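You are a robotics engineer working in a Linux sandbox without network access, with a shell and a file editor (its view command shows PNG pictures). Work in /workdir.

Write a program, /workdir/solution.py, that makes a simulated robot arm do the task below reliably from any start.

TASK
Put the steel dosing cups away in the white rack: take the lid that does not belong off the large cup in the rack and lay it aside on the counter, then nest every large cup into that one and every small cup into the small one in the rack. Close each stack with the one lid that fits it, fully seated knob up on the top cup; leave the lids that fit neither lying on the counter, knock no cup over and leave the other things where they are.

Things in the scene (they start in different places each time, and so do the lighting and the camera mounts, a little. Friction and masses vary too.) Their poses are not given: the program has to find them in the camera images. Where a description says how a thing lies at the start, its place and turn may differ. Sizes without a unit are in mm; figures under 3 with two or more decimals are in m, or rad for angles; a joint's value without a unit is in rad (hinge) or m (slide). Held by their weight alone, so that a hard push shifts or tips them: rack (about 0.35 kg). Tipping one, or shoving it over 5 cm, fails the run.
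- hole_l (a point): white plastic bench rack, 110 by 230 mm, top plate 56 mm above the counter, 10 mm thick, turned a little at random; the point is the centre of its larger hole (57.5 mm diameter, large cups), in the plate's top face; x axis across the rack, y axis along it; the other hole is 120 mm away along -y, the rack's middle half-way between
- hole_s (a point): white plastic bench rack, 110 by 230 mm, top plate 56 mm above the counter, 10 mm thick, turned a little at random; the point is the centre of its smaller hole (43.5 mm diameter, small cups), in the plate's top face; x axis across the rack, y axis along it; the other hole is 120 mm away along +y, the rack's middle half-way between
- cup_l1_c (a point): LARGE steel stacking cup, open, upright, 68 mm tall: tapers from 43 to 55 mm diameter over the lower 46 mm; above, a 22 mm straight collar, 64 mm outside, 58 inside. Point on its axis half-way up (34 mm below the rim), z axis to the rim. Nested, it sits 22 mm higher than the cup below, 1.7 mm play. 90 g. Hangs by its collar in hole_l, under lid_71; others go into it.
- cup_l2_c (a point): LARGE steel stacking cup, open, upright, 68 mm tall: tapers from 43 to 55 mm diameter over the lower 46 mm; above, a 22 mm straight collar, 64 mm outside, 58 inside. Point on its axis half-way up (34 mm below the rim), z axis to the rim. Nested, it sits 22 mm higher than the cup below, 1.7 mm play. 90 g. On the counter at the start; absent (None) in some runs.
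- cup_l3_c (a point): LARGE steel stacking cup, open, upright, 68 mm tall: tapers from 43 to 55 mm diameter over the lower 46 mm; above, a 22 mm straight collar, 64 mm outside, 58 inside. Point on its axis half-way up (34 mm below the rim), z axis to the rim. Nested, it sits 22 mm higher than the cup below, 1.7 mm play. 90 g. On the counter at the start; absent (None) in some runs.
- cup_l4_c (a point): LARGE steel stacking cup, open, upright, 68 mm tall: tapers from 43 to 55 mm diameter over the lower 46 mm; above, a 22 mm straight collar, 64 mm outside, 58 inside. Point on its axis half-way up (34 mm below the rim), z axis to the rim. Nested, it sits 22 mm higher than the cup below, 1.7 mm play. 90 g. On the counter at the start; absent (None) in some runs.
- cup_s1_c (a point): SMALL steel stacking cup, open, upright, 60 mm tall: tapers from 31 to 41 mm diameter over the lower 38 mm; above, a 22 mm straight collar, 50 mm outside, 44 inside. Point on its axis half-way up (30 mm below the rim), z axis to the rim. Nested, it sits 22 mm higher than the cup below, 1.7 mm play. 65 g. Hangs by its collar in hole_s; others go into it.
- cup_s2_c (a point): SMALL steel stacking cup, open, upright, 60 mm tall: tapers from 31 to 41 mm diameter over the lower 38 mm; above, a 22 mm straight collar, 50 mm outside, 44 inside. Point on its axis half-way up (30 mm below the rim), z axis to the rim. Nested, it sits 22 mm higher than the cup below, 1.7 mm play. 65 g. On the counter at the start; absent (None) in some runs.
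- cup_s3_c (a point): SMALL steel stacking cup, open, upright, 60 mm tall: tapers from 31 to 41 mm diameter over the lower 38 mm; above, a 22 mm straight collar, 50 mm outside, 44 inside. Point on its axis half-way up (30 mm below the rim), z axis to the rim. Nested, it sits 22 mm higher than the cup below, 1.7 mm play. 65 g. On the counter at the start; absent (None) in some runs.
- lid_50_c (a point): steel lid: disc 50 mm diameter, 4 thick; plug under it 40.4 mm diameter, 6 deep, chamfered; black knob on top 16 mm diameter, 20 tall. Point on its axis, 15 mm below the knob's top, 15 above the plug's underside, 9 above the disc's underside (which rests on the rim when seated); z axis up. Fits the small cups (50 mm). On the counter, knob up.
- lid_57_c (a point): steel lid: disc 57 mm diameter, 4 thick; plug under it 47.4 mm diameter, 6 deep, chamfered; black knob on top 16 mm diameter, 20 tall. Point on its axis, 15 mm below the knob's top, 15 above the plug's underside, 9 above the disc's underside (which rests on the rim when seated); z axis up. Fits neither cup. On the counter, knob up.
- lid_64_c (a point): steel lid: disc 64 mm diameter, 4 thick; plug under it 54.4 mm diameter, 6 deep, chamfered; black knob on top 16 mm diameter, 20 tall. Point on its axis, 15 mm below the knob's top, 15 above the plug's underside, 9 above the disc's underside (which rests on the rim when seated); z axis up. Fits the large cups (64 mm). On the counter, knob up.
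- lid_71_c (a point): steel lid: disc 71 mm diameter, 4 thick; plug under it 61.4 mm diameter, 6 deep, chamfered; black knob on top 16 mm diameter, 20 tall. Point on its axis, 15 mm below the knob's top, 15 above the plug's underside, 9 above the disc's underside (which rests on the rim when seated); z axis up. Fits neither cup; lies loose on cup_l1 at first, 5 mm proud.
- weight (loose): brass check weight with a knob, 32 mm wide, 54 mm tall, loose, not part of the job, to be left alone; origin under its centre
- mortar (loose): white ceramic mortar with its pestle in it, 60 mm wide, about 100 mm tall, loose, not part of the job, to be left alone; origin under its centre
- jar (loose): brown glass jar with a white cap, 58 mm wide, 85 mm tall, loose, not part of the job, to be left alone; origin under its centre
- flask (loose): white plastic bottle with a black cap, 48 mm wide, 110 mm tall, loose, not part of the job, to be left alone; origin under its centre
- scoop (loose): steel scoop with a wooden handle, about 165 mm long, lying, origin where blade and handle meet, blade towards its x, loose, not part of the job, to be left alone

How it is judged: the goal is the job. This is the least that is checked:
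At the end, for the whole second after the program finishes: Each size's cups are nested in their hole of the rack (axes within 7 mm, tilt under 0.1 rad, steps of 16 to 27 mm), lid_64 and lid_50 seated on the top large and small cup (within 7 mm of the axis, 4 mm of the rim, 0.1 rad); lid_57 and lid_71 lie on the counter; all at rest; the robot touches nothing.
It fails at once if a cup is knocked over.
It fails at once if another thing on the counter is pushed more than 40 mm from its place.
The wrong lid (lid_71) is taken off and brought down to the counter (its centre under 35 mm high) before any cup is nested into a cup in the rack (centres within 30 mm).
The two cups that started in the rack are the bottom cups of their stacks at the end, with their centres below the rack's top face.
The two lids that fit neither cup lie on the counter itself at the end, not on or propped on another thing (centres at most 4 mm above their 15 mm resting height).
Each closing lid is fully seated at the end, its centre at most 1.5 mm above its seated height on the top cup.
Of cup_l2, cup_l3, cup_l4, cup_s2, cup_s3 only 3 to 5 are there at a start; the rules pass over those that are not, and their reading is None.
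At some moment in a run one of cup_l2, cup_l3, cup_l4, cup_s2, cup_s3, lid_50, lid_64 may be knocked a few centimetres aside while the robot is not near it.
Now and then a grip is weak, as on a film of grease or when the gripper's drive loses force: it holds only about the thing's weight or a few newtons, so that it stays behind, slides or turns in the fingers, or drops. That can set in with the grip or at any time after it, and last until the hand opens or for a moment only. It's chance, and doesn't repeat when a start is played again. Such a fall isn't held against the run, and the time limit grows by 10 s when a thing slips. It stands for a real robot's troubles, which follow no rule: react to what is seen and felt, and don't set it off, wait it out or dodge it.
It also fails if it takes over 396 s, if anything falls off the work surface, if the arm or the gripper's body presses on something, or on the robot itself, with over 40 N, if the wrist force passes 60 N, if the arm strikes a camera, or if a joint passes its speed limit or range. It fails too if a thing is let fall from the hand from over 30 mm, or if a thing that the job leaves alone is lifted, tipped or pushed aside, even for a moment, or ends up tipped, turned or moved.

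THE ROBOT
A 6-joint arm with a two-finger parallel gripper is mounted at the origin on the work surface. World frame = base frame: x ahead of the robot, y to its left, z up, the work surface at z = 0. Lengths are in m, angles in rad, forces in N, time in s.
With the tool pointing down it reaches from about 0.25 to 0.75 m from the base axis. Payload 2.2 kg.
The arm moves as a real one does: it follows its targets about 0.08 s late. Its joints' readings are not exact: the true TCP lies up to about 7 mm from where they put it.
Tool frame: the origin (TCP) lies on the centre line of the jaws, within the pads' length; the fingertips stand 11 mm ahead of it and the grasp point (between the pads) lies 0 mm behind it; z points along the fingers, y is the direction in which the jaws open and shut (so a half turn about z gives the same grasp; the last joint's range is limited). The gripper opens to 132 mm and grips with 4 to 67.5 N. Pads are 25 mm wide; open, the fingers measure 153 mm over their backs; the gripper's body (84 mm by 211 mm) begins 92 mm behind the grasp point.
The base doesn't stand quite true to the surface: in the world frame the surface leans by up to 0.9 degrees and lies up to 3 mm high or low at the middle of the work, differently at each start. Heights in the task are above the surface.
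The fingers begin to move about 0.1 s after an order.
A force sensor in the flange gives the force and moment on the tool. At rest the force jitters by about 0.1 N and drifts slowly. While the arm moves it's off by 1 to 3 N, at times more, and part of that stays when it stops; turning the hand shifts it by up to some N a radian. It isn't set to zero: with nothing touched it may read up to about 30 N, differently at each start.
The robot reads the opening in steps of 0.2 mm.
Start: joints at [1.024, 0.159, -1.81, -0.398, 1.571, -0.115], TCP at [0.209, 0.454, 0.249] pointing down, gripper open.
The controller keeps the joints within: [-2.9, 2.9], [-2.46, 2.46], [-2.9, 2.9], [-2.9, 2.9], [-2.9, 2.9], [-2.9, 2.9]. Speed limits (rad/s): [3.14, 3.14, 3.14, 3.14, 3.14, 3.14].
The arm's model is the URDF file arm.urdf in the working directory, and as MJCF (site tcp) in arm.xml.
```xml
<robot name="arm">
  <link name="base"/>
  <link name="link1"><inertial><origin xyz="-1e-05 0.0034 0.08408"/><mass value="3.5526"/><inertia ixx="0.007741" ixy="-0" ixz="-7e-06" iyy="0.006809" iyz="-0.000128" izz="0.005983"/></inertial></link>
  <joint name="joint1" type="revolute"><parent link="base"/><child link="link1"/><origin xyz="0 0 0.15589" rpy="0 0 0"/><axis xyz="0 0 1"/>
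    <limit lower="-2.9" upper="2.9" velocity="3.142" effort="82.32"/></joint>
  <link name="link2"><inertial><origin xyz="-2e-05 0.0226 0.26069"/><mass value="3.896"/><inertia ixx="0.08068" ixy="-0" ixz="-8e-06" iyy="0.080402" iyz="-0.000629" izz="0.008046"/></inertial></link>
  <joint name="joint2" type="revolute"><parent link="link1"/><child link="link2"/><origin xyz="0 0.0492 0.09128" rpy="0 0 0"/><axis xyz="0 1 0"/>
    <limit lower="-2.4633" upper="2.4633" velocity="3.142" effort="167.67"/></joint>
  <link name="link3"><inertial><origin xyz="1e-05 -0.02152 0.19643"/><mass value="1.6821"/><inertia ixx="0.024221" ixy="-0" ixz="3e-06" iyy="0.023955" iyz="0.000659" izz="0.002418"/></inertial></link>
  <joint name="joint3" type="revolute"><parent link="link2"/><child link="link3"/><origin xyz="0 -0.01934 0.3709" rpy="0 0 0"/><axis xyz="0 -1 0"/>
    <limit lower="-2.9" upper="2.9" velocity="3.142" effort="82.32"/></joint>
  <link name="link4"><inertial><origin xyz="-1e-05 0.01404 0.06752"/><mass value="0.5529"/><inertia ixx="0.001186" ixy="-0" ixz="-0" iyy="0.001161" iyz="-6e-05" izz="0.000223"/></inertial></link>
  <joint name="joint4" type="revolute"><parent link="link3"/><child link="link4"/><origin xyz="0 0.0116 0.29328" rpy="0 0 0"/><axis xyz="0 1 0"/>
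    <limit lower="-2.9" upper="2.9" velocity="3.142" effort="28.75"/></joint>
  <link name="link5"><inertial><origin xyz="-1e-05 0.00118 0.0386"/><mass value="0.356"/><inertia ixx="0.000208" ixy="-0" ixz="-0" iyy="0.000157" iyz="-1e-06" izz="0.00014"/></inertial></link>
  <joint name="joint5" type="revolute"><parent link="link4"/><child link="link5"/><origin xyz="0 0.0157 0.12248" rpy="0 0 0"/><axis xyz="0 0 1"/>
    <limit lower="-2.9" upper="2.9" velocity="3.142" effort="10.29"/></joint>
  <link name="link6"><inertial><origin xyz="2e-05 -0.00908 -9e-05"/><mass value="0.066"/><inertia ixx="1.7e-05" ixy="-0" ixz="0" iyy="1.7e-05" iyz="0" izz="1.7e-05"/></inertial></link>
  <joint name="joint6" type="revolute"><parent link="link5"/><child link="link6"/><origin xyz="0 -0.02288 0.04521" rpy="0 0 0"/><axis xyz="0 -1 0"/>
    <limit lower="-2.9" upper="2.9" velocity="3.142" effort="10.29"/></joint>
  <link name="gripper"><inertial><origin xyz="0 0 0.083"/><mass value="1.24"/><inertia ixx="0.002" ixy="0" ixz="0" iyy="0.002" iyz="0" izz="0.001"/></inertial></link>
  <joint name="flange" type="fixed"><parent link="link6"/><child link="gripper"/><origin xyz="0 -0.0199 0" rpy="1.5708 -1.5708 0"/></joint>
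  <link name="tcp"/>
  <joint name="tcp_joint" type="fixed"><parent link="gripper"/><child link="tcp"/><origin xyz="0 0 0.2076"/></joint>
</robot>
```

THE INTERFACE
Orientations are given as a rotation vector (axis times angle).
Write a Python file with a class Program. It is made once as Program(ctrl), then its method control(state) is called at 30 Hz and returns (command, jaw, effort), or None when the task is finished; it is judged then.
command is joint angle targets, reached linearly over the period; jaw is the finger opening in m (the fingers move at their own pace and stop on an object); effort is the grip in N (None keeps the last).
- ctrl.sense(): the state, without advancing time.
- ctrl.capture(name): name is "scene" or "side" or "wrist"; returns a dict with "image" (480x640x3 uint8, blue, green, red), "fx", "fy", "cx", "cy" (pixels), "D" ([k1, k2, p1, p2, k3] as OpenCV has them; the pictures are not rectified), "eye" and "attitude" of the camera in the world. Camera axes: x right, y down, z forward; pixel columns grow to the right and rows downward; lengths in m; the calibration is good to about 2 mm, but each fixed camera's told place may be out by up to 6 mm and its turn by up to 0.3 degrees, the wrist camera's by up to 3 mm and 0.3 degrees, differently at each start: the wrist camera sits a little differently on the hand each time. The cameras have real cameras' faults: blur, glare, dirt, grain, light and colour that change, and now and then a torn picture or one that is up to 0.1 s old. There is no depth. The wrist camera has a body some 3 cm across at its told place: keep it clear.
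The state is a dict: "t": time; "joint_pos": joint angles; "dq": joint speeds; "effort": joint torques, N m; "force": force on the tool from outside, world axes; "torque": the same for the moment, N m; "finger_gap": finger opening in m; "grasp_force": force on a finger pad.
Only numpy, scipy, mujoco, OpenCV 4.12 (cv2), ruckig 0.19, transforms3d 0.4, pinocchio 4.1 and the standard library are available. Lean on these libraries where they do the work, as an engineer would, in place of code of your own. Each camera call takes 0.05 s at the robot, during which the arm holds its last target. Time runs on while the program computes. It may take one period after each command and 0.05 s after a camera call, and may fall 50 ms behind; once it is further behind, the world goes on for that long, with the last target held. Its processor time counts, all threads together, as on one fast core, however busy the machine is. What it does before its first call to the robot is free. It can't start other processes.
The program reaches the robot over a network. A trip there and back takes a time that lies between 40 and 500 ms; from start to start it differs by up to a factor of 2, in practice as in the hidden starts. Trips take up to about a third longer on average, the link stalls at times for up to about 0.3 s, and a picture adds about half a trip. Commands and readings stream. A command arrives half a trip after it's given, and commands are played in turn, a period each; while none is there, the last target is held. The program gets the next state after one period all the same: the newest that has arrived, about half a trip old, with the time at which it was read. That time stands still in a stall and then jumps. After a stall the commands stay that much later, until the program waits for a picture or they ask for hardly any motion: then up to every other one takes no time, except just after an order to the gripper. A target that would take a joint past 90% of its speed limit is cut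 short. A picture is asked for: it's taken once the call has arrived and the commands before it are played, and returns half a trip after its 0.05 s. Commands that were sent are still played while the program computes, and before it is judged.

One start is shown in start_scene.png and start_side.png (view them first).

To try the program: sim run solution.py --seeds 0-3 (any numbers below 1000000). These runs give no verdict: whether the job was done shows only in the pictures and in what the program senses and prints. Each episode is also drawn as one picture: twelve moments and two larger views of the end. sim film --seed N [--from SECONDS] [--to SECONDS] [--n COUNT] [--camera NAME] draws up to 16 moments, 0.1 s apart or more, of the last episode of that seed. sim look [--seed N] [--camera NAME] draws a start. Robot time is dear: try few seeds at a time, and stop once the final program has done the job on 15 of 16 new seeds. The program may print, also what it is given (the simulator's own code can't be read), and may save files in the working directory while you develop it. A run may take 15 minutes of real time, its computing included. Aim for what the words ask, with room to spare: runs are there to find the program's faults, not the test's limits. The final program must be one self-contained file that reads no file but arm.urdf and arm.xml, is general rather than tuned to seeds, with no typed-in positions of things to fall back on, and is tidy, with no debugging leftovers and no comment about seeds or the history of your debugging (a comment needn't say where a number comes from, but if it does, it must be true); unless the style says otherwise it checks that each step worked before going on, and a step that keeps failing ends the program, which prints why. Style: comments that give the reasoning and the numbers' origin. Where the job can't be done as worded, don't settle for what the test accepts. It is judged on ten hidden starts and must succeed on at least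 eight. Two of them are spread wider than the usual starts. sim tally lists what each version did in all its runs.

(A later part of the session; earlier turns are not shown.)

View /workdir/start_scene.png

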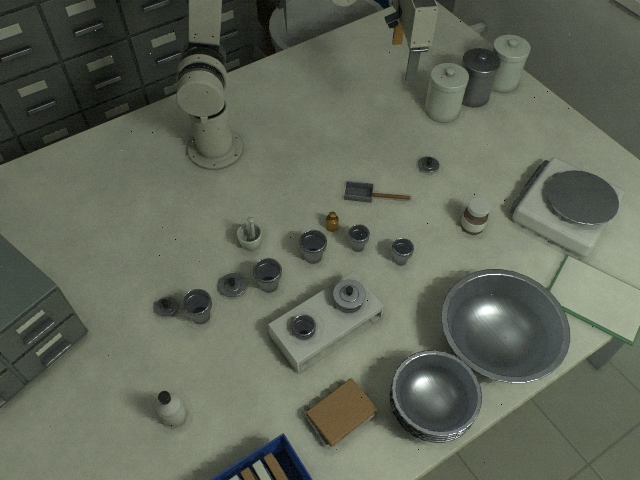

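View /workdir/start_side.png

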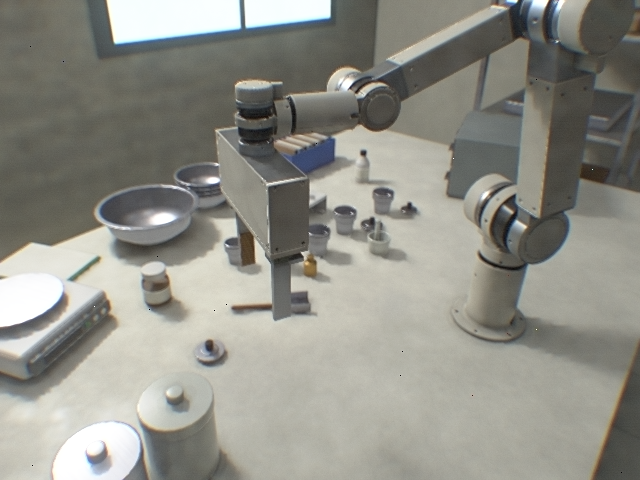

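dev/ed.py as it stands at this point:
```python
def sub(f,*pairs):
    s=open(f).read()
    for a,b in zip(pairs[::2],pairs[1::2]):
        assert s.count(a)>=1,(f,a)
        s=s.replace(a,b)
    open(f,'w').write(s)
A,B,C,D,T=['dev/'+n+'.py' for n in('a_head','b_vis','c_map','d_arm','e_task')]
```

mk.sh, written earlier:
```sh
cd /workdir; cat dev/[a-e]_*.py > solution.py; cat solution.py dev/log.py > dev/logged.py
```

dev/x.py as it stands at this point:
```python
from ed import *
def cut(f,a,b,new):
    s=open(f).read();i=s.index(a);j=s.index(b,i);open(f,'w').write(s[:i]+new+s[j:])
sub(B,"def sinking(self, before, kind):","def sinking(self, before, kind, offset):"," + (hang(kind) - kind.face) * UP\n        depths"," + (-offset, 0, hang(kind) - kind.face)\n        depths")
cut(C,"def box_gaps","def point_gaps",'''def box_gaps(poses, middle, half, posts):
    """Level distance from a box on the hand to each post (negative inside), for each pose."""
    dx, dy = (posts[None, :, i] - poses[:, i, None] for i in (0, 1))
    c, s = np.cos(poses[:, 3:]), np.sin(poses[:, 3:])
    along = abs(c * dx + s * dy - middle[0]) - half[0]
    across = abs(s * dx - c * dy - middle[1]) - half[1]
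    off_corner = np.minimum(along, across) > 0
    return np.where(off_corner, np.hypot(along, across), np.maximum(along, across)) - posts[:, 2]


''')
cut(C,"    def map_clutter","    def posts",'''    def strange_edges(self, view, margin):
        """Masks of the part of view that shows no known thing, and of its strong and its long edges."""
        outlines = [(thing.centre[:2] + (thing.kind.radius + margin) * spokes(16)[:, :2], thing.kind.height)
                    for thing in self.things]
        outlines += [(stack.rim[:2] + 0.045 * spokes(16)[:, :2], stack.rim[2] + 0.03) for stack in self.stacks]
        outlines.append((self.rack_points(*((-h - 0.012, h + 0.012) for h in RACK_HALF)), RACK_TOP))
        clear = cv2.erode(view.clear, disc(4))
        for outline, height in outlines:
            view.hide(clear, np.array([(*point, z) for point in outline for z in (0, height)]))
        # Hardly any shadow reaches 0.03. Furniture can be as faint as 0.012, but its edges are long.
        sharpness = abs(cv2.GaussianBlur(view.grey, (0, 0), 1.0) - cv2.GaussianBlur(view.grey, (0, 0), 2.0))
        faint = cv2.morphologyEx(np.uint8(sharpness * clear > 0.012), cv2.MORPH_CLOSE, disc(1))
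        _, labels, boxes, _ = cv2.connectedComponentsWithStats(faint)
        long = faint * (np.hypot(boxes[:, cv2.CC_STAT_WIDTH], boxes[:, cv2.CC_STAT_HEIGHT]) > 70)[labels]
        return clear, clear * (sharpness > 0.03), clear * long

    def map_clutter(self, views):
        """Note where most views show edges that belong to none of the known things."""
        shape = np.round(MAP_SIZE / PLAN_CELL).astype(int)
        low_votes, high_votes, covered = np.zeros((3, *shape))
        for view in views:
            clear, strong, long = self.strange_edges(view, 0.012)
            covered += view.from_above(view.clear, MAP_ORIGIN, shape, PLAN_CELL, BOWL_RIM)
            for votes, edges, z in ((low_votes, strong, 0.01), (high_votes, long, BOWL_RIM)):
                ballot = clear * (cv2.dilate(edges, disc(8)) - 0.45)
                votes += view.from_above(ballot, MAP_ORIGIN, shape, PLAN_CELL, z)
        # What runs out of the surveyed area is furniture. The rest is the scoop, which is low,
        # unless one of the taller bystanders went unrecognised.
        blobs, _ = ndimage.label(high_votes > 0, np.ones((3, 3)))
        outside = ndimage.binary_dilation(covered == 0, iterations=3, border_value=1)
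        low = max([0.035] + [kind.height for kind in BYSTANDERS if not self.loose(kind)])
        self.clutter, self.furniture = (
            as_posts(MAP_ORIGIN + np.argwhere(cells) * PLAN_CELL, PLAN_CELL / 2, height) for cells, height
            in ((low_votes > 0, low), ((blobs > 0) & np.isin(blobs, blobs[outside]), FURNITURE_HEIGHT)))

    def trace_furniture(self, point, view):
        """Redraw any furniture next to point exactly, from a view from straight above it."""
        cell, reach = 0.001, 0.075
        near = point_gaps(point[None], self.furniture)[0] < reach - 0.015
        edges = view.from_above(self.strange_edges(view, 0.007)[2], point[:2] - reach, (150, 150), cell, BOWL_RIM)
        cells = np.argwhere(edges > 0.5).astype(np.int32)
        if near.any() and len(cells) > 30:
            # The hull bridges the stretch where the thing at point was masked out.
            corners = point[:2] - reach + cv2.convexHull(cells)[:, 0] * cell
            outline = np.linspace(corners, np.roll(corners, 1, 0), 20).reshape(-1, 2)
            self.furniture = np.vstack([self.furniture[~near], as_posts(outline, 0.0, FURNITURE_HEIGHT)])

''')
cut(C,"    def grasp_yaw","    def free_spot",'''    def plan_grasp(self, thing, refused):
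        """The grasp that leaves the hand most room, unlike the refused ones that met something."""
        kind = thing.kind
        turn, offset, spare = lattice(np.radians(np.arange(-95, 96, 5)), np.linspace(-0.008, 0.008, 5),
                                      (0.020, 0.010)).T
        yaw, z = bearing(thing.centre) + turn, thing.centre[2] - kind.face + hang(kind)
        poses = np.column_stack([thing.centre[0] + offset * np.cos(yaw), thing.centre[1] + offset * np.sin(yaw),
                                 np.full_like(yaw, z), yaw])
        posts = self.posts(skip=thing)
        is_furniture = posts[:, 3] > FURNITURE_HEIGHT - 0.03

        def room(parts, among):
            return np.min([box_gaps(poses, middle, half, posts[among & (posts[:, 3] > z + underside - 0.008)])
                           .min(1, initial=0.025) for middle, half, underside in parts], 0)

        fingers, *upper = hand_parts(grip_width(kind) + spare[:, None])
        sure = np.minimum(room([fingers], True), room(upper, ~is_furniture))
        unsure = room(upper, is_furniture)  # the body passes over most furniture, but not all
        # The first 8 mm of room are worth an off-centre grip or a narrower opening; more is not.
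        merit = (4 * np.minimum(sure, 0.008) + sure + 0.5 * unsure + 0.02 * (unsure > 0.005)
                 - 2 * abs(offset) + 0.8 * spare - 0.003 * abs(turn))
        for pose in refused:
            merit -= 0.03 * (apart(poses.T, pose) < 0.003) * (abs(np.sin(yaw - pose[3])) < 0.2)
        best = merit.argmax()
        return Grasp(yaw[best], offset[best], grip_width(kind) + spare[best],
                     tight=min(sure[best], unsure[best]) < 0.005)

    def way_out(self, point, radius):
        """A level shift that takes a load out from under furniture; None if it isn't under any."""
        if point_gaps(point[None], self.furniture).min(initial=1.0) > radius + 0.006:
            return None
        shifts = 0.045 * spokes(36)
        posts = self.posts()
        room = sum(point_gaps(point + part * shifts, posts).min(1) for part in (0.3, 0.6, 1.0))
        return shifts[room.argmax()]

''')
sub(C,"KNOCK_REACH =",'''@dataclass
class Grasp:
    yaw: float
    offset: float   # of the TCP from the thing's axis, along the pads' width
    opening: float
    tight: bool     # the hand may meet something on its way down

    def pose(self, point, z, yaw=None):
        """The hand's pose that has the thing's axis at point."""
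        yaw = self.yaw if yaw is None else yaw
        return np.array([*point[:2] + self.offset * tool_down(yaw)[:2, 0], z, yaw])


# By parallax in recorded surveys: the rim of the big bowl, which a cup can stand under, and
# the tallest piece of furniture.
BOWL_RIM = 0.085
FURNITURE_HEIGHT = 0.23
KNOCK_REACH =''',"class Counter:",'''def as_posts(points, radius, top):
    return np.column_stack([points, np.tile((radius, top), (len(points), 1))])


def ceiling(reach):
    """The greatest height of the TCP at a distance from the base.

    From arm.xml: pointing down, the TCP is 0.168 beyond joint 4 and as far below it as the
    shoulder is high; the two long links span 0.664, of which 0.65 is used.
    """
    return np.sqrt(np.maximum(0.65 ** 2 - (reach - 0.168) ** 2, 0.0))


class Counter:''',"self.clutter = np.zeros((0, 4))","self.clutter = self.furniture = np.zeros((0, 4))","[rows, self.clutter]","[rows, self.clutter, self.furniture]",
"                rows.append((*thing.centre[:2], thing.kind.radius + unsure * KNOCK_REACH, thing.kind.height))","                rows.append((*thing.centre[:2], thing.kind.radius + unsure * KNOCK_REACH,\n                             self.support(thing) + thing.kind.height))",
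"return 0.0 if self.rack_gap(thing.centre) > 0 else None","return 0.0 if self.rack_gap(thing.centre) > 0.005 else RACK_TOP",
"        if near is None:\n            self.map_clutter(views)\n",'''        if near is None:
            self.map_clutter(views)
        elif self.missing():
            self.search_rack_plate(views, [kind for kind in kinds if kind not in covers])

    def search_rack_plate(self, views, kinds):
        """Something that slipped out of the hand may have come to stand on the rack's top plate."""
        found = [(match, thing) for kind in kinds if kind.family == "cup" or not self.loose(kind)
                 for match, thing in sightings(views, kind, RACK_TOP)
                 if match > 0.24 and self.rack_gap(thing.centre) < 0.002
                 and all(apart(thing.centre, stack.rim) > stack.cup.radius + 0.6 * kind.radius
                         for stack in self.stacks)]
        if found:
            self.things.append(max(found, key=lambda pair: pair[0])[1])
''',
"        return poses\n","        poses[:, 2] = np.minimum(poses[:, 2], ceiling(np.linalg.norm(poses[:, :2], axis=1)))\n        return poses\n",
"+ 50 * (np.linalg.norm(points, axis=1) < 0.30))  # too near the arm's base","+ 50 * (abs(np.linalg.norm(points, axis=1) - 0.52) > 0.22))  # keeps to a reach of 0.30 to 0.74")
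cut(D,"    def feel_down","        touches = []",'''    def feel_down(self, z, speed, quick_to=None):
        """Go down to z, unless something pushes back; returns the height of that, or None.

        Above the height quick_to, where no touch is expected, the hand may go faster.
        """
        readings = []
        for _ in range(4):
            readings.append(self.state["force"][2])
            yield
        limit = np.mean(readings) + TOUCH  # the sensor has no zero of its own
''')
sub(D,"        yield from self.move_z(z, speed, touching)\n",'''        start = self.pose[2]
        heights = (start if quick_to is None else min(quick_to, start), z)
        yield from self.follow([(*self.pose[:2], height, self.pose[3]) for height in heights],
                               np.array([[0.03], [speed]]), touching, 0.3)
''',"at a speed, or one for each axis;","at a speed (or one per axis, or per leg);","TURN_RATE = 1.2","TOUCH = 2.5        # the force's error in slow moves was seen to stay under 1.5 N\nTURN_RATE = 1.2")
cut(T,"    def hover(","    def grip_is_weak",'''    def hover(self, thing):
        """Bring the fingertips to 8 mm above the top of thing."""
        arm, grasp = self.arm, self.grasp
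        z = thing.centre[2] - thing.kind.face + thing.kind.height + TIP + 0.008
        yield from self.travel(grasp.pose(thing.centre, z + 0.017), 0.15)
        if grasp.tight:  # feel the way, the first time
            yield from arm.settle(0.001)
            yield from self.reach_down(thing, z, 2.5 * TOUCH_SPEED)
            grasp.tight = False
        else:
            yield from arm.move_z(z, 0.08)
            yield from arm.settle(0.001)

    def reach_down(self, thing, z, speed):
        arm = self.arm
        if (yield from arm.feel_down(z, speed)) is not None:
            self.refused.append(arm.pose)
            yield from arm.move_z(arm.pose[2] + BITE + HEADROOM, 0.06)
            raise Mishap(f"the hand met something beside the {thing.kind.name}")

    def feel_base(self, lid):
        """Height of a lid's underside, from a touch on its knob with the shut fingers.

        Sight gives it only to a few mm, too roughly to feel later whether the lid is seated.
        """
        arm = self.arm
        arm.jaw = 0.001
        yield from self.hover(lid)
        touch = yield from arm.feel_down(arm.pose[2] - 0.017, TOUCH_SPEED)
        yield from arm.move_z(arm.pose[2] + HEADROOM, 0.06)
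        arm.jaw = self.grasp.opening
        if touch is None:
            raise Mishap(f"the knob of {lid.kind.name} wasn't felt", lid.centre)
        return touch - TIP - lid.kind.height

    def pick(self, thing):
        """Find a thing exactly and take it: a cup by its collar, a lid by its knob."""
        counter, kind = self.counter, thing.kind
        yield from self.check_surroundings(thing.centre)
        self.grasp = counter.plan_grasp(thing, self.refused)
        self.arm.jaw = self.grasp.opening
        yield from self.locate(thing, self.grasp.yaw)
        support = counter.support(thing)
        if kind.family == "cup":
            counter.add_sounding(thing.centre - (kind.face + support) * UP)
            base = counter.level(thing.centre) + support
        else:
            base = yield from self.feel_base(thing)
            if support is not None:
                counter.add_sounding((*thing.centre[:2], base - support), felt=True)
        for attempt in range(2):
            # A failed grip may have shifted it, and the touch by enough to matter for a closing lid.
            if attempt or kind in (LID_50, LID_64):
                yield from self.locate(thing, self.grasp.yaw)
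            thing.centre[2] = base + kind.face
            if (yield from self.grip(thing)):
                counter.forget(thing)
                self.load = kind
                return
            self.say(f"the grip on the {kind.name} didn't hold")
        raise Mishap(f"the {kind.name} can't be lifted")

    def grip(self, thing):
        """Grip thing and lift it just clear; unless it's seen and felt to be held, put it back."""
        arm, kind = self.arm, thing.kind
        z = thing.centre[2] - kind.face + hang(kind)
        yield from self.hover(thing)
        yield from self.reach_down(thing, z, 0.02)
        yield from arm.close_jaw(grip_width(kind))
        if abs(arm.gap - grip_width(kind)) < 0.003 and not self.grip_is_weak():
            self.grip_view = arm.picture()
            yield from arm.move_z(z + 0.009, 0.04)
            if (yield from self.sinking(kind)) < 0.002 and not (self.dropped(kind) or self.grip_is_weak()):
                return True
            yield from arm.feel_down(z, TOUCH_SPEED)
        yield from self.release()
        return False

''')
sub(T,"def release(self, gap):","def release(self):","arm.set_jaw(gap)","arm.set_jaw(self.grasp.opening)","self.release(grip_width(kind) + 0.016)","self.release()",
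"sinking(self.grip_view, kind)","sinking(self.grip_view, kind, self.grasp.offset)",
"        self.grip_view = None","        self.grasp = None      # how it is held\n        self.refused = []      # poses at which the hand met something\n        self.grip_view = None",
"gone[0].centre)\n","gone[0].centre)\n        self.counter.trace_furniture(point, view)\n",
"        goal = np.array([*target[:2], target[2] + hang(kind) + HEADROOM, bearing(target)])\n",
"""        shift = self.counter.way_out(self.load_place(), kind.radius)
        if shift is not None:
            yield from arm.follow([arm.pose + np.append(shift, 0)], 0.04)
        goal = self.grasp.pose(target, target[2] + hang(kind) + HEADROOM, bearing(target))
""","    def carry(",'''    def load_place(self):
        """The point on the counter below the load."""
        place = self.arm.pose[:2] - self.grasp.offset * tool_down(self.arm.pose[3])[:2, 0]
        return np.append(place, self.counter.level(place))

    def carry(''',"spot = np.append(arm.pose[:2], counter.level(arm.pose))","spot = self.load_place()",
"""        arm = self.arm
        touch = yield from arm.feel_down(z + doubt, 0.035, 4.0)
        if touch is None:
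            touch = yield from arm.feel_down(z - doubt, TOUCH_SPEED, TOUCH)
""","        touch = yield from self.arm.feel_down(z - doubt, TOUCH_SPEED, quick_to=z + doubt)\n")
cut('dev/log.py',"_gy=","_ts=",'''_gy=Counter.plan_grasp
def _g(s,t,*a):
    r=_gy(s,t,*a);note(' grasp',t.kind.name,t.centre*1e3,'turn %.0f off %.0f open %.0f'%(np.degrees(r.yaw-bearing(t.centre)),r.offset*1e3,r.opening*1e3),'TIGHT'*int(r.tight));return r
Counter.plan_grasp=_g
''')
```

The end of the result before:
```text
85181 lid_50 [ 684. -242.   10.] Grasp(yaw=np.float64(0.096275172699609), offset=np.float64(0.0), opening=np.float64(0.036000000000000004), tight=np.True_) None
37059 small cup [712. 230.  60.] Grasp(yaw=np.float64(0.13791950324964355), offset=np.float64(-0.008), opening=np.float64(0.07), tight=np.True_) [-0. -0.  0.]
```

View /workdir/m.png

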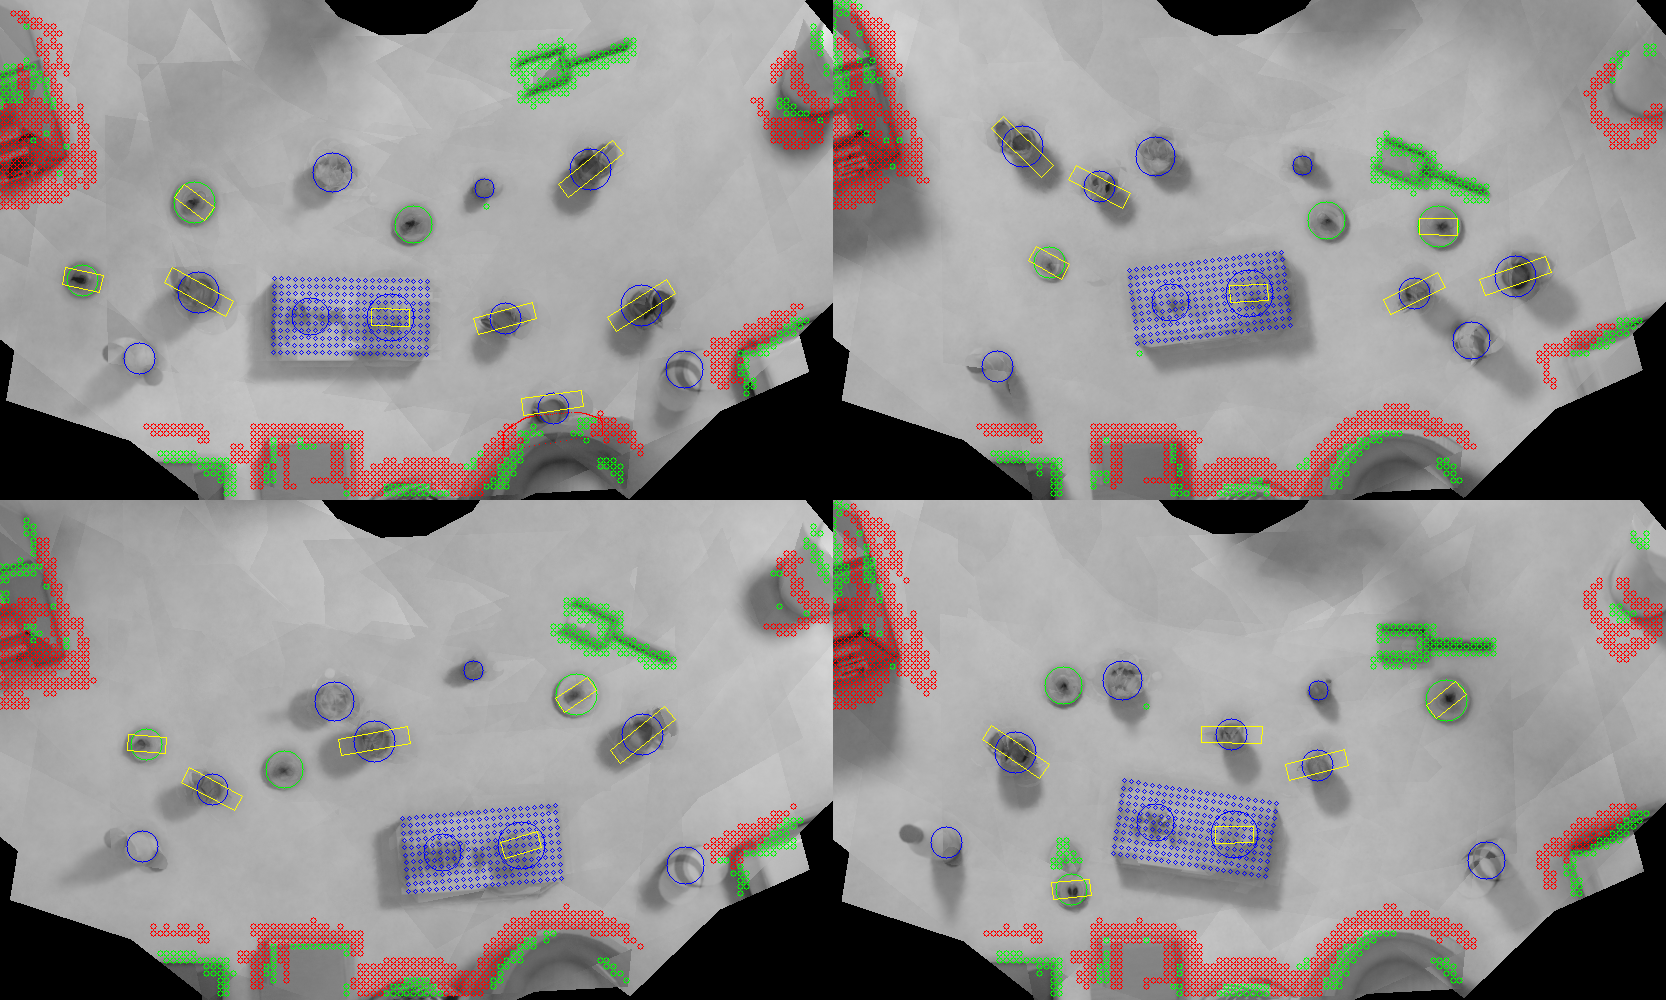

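```bash
cd /workdir; cat > dev/x.py <<'E'
from ed import *
sub(C,"z + underside - 0.008","z + underside - 0.005",'''        if near is None:
            self.map_clutter(views)
        elif self.missing():
            self.search_rack_plate(views, [kind for kind in kinds if kind not in covers])
''','''        if self.missing():
            self.search_rack_plate(views, [kind for kind in (LARGE, SMALL) + LIDS if kind not in covers])
        if near is None:
            self.map_clutter(views)
        for thing in self.things:  # what was clutter may have been recognised by now
            self.clutter = self.clutter[apart(self.clutter.T, thing.centre) > thing.kind.radius + 0.008]
''')
E
python3 dev/x.py && sh dev/mk.sh; cat > dev/go <<'E'
cd /workdir; mkdir -p old2; mv runs/* old2/ 2>/dev/null; sim run ${2:-dev/logged.py} --seeds $1 | sed 's/large cup/L/g;s/small cup/S/g'
for f in runs/*.txt; do echo $f $(grep -h "  lower" $f | awk '{printf "%s ",$3}'); grep -E "TIGHT|off -?[48]|sinking [1-9]" $f; grep -B2 "closed" $f | grep fit|cut -c1-60; done
E
chmod +x dev/go; dev/go 10,12,13,14
```

```text
seed 10: stopped at 396.01 s: out of time (396.01 s, 16.61 s of it while the program computed)
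  peaks (forces smoothed over 0.04 s; joint_speed as a share of its limit): {'wrist_N': 35.71, 'joint_speed': 0.45}
  printed:
    log 37059
     30.6 s: on the counter: flask, jar, L, L, L, lid_50, lid_57, lid_64, mortar, S, S, weight
     74.1 s: the wrong lid lies on the counter
    108.1 s: 2 Ls are stacked
    140.5 s: 2 Ss are stacked
    187.4 s: the S doesn't show on its stack
    221.3 s: 3 Ls are stacked
    252.1 s: 4 Ls are stacked
    291.4 s: the Ls are closed with lid_64
    326.1 s: the lid_50 stopped 24 mm too high; aiming again
    335.3 s: the lid_50 stopped 24 mm too high; aiming again
    345.3 s: the lid_50 stopped 21 mm too high; aiming again
    360.5 s: the lid_50 would not go in
    393.5 s: the lid_50 stopped 18 mm too high; aiming again
seed 12: ran (335.17 s, 16.37 s of it while the program computed)
  peaks (forces smoothed over 0.04 s; joint_speed as a share of its limit): {'wrist_N': 18.06, 'joint_speed': 0.47}
  printed:
    log 45727
     30.5 s: on the counter: flask, jar, L, L, L, L, lid_50, lid_57, lid_64, mortar, S, S, weight
     44.4 s: a L is no longer where it was
     51.8 s: on the counter: flask, jar, L, L, L, lid_50, lid_57, lid_64, mortar, S, S, weight
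     86.9 s: the wrong lid lies on the counter
    120.3 s: 2 Ls are stacked
    154.7 s: 2 Ss are stacked
    186.4 s: 3 Ss are stacked
    219.9 s: 3 Ls are stacked
    254.1 s: 4 Ls are stacked
    292.1 s: the Ls are closed with lid_64
    333.3 s: the Ss are closed with lid_50
    333.3 s: done
seed 13: ran (243.83 s, 15.94 s of it while the program computed)
  peaks (forces smoothed over 0.04 s; joint_speed as a share of its limit): {'wrist_N': 11.47, 'joint_speed': 0.49}
  printed:
    log 28313
     27.1 s: on the counter: flask, jar, L, lid_50, lid_57, lid_64, mortar, S, S, weight
     71.4 s: the wrong lid lies on the counter
    101.5 s: 2 Ss are stacked
    128.5 s: 3 Ss are stacked
    133.6 s: a L is no longer where it was
    139.7 s: on the counter: flask, jar, L, lid_50, lid_57, lid_64, lid_71, mortar, weight
    172.4 s: 2 Ls are stacked
    206.6 s: the Ls are closed with lid_64
    241.8 s: the Ss are closed with lid_50
    241.8 s: done
seed 14: ran (323.16 s, 17.61 s of it while the program computed)
  peaks (forces smoothed over 0.04 s; joint_speed as a share of its limit): {'wrist_N': 13.03, 'joint_speed': 0.54}
  printed:
    log 70447
     27.2 s: on the counter: flask, jar, L, L, L, lid_50, lid_57, lid_64, mortar, S, S, weight
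     61.9 s: the grip on the lid_71 didn't hold
     87.0 s: the wrong lid lies on the counter
    115.7 s: 2 Ls are stacked
    118.1 s: a lid_50 is no longer where it was
    124.4 s: on the counter: flask, jar, L, L, lid_50, lid_57, lid_64, lid_71, mortar, S, S, weight
    138.3 s: the grip on the L didn't hold
    163.9 s: 3 Ls are stacked
    193.2 s: 2 Ss are stacked
    219.4 s: 3 Ss are stacked
    249.7 s: 4 Ls are stacked
    283.4 s: the Ls are closed with lid_64
    321.4 s: the Ss are closed with lid_50
    321.4 s: done
seed 10 drawn, picture: /workdir/pics/film_25_10.png
seed 12 drawn, picture: /workdir/pics/film_25_12.png
seed 13 drawn, picture: /workdir/pics/film_25_13.png
seed 14 drawn, picture: /workdir/pics/film_25_14.png
4 run
runs/28313.txt -0.3 -1.8 -1.7 -2.3 0.0 -0.0
 206.6    fit #68 large cup d [0.1 0.2 2.6] tool [67.6 24.5 
 206.6    fit #68 lid_64 d [0.1 0.3 0.9] tool [67.5 24.4 70.
 241.8    fit #80 small cup d [0.3 0.6 4.5] tool [67.6 24.1 
 241.8    fit #80 lid_50 d [0.4 0.6 1.5] tool [67.7 24.  70.
runs/37059.txt 2.9 -1.5 6.8 12.9 -2.0 -2.1 0.3 23.8 23.9 20.6 -2.8 17.6
 142.9  grasp small cup [712. 230.  60.] turn -10 off -8 open 70 TIGHT
 291.4    fit #79 large cup d [0.6 0.1 3.9] tool [68.1 24.6 
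 291.4    fit #79 lid_64 d [0.5 0.3 2.1] tool [67.9 24.4 68.
runs/45727.txt -0.4 0.1 -0.2 -1.6 0.6 -0.3 -0.1 0.6
 292.1    fit #89 large cup d [ 0.4 -0.1  3.4] tool [67.8 24
 292.1    fit #89 lid_64 d [ 0.3 -0.2  2.4] tool [67.8 24.9 
 333.3    fit #101 small cup d [-0.2  0.2  3.1] tool [67.2 2
 333.3    fit #101 lid_50 d [-0.2  0.   2.1] tool [67.3 24.8
runs/70447.txt 0.6 1.5 -0.7 0.5 3.2 1.0 0.5 0.6
  57.1    sinking 5.0 gap 15.5
 283.4    fit #91 large cup d [0.1 0.4 4.5] tool [67.5 24.3 
 283.4    fit #91 lid_64 d [0.3 0.3 2.6] tool [67.7 24.4 69.
 321.4    fit #103 small cup d [ 0.3 -0.2  4.4] tool [67.6 2
 321.4    fit #103 lid_50 d [ 0.2 -0.2  2.3] tool [67.5 24.9
```

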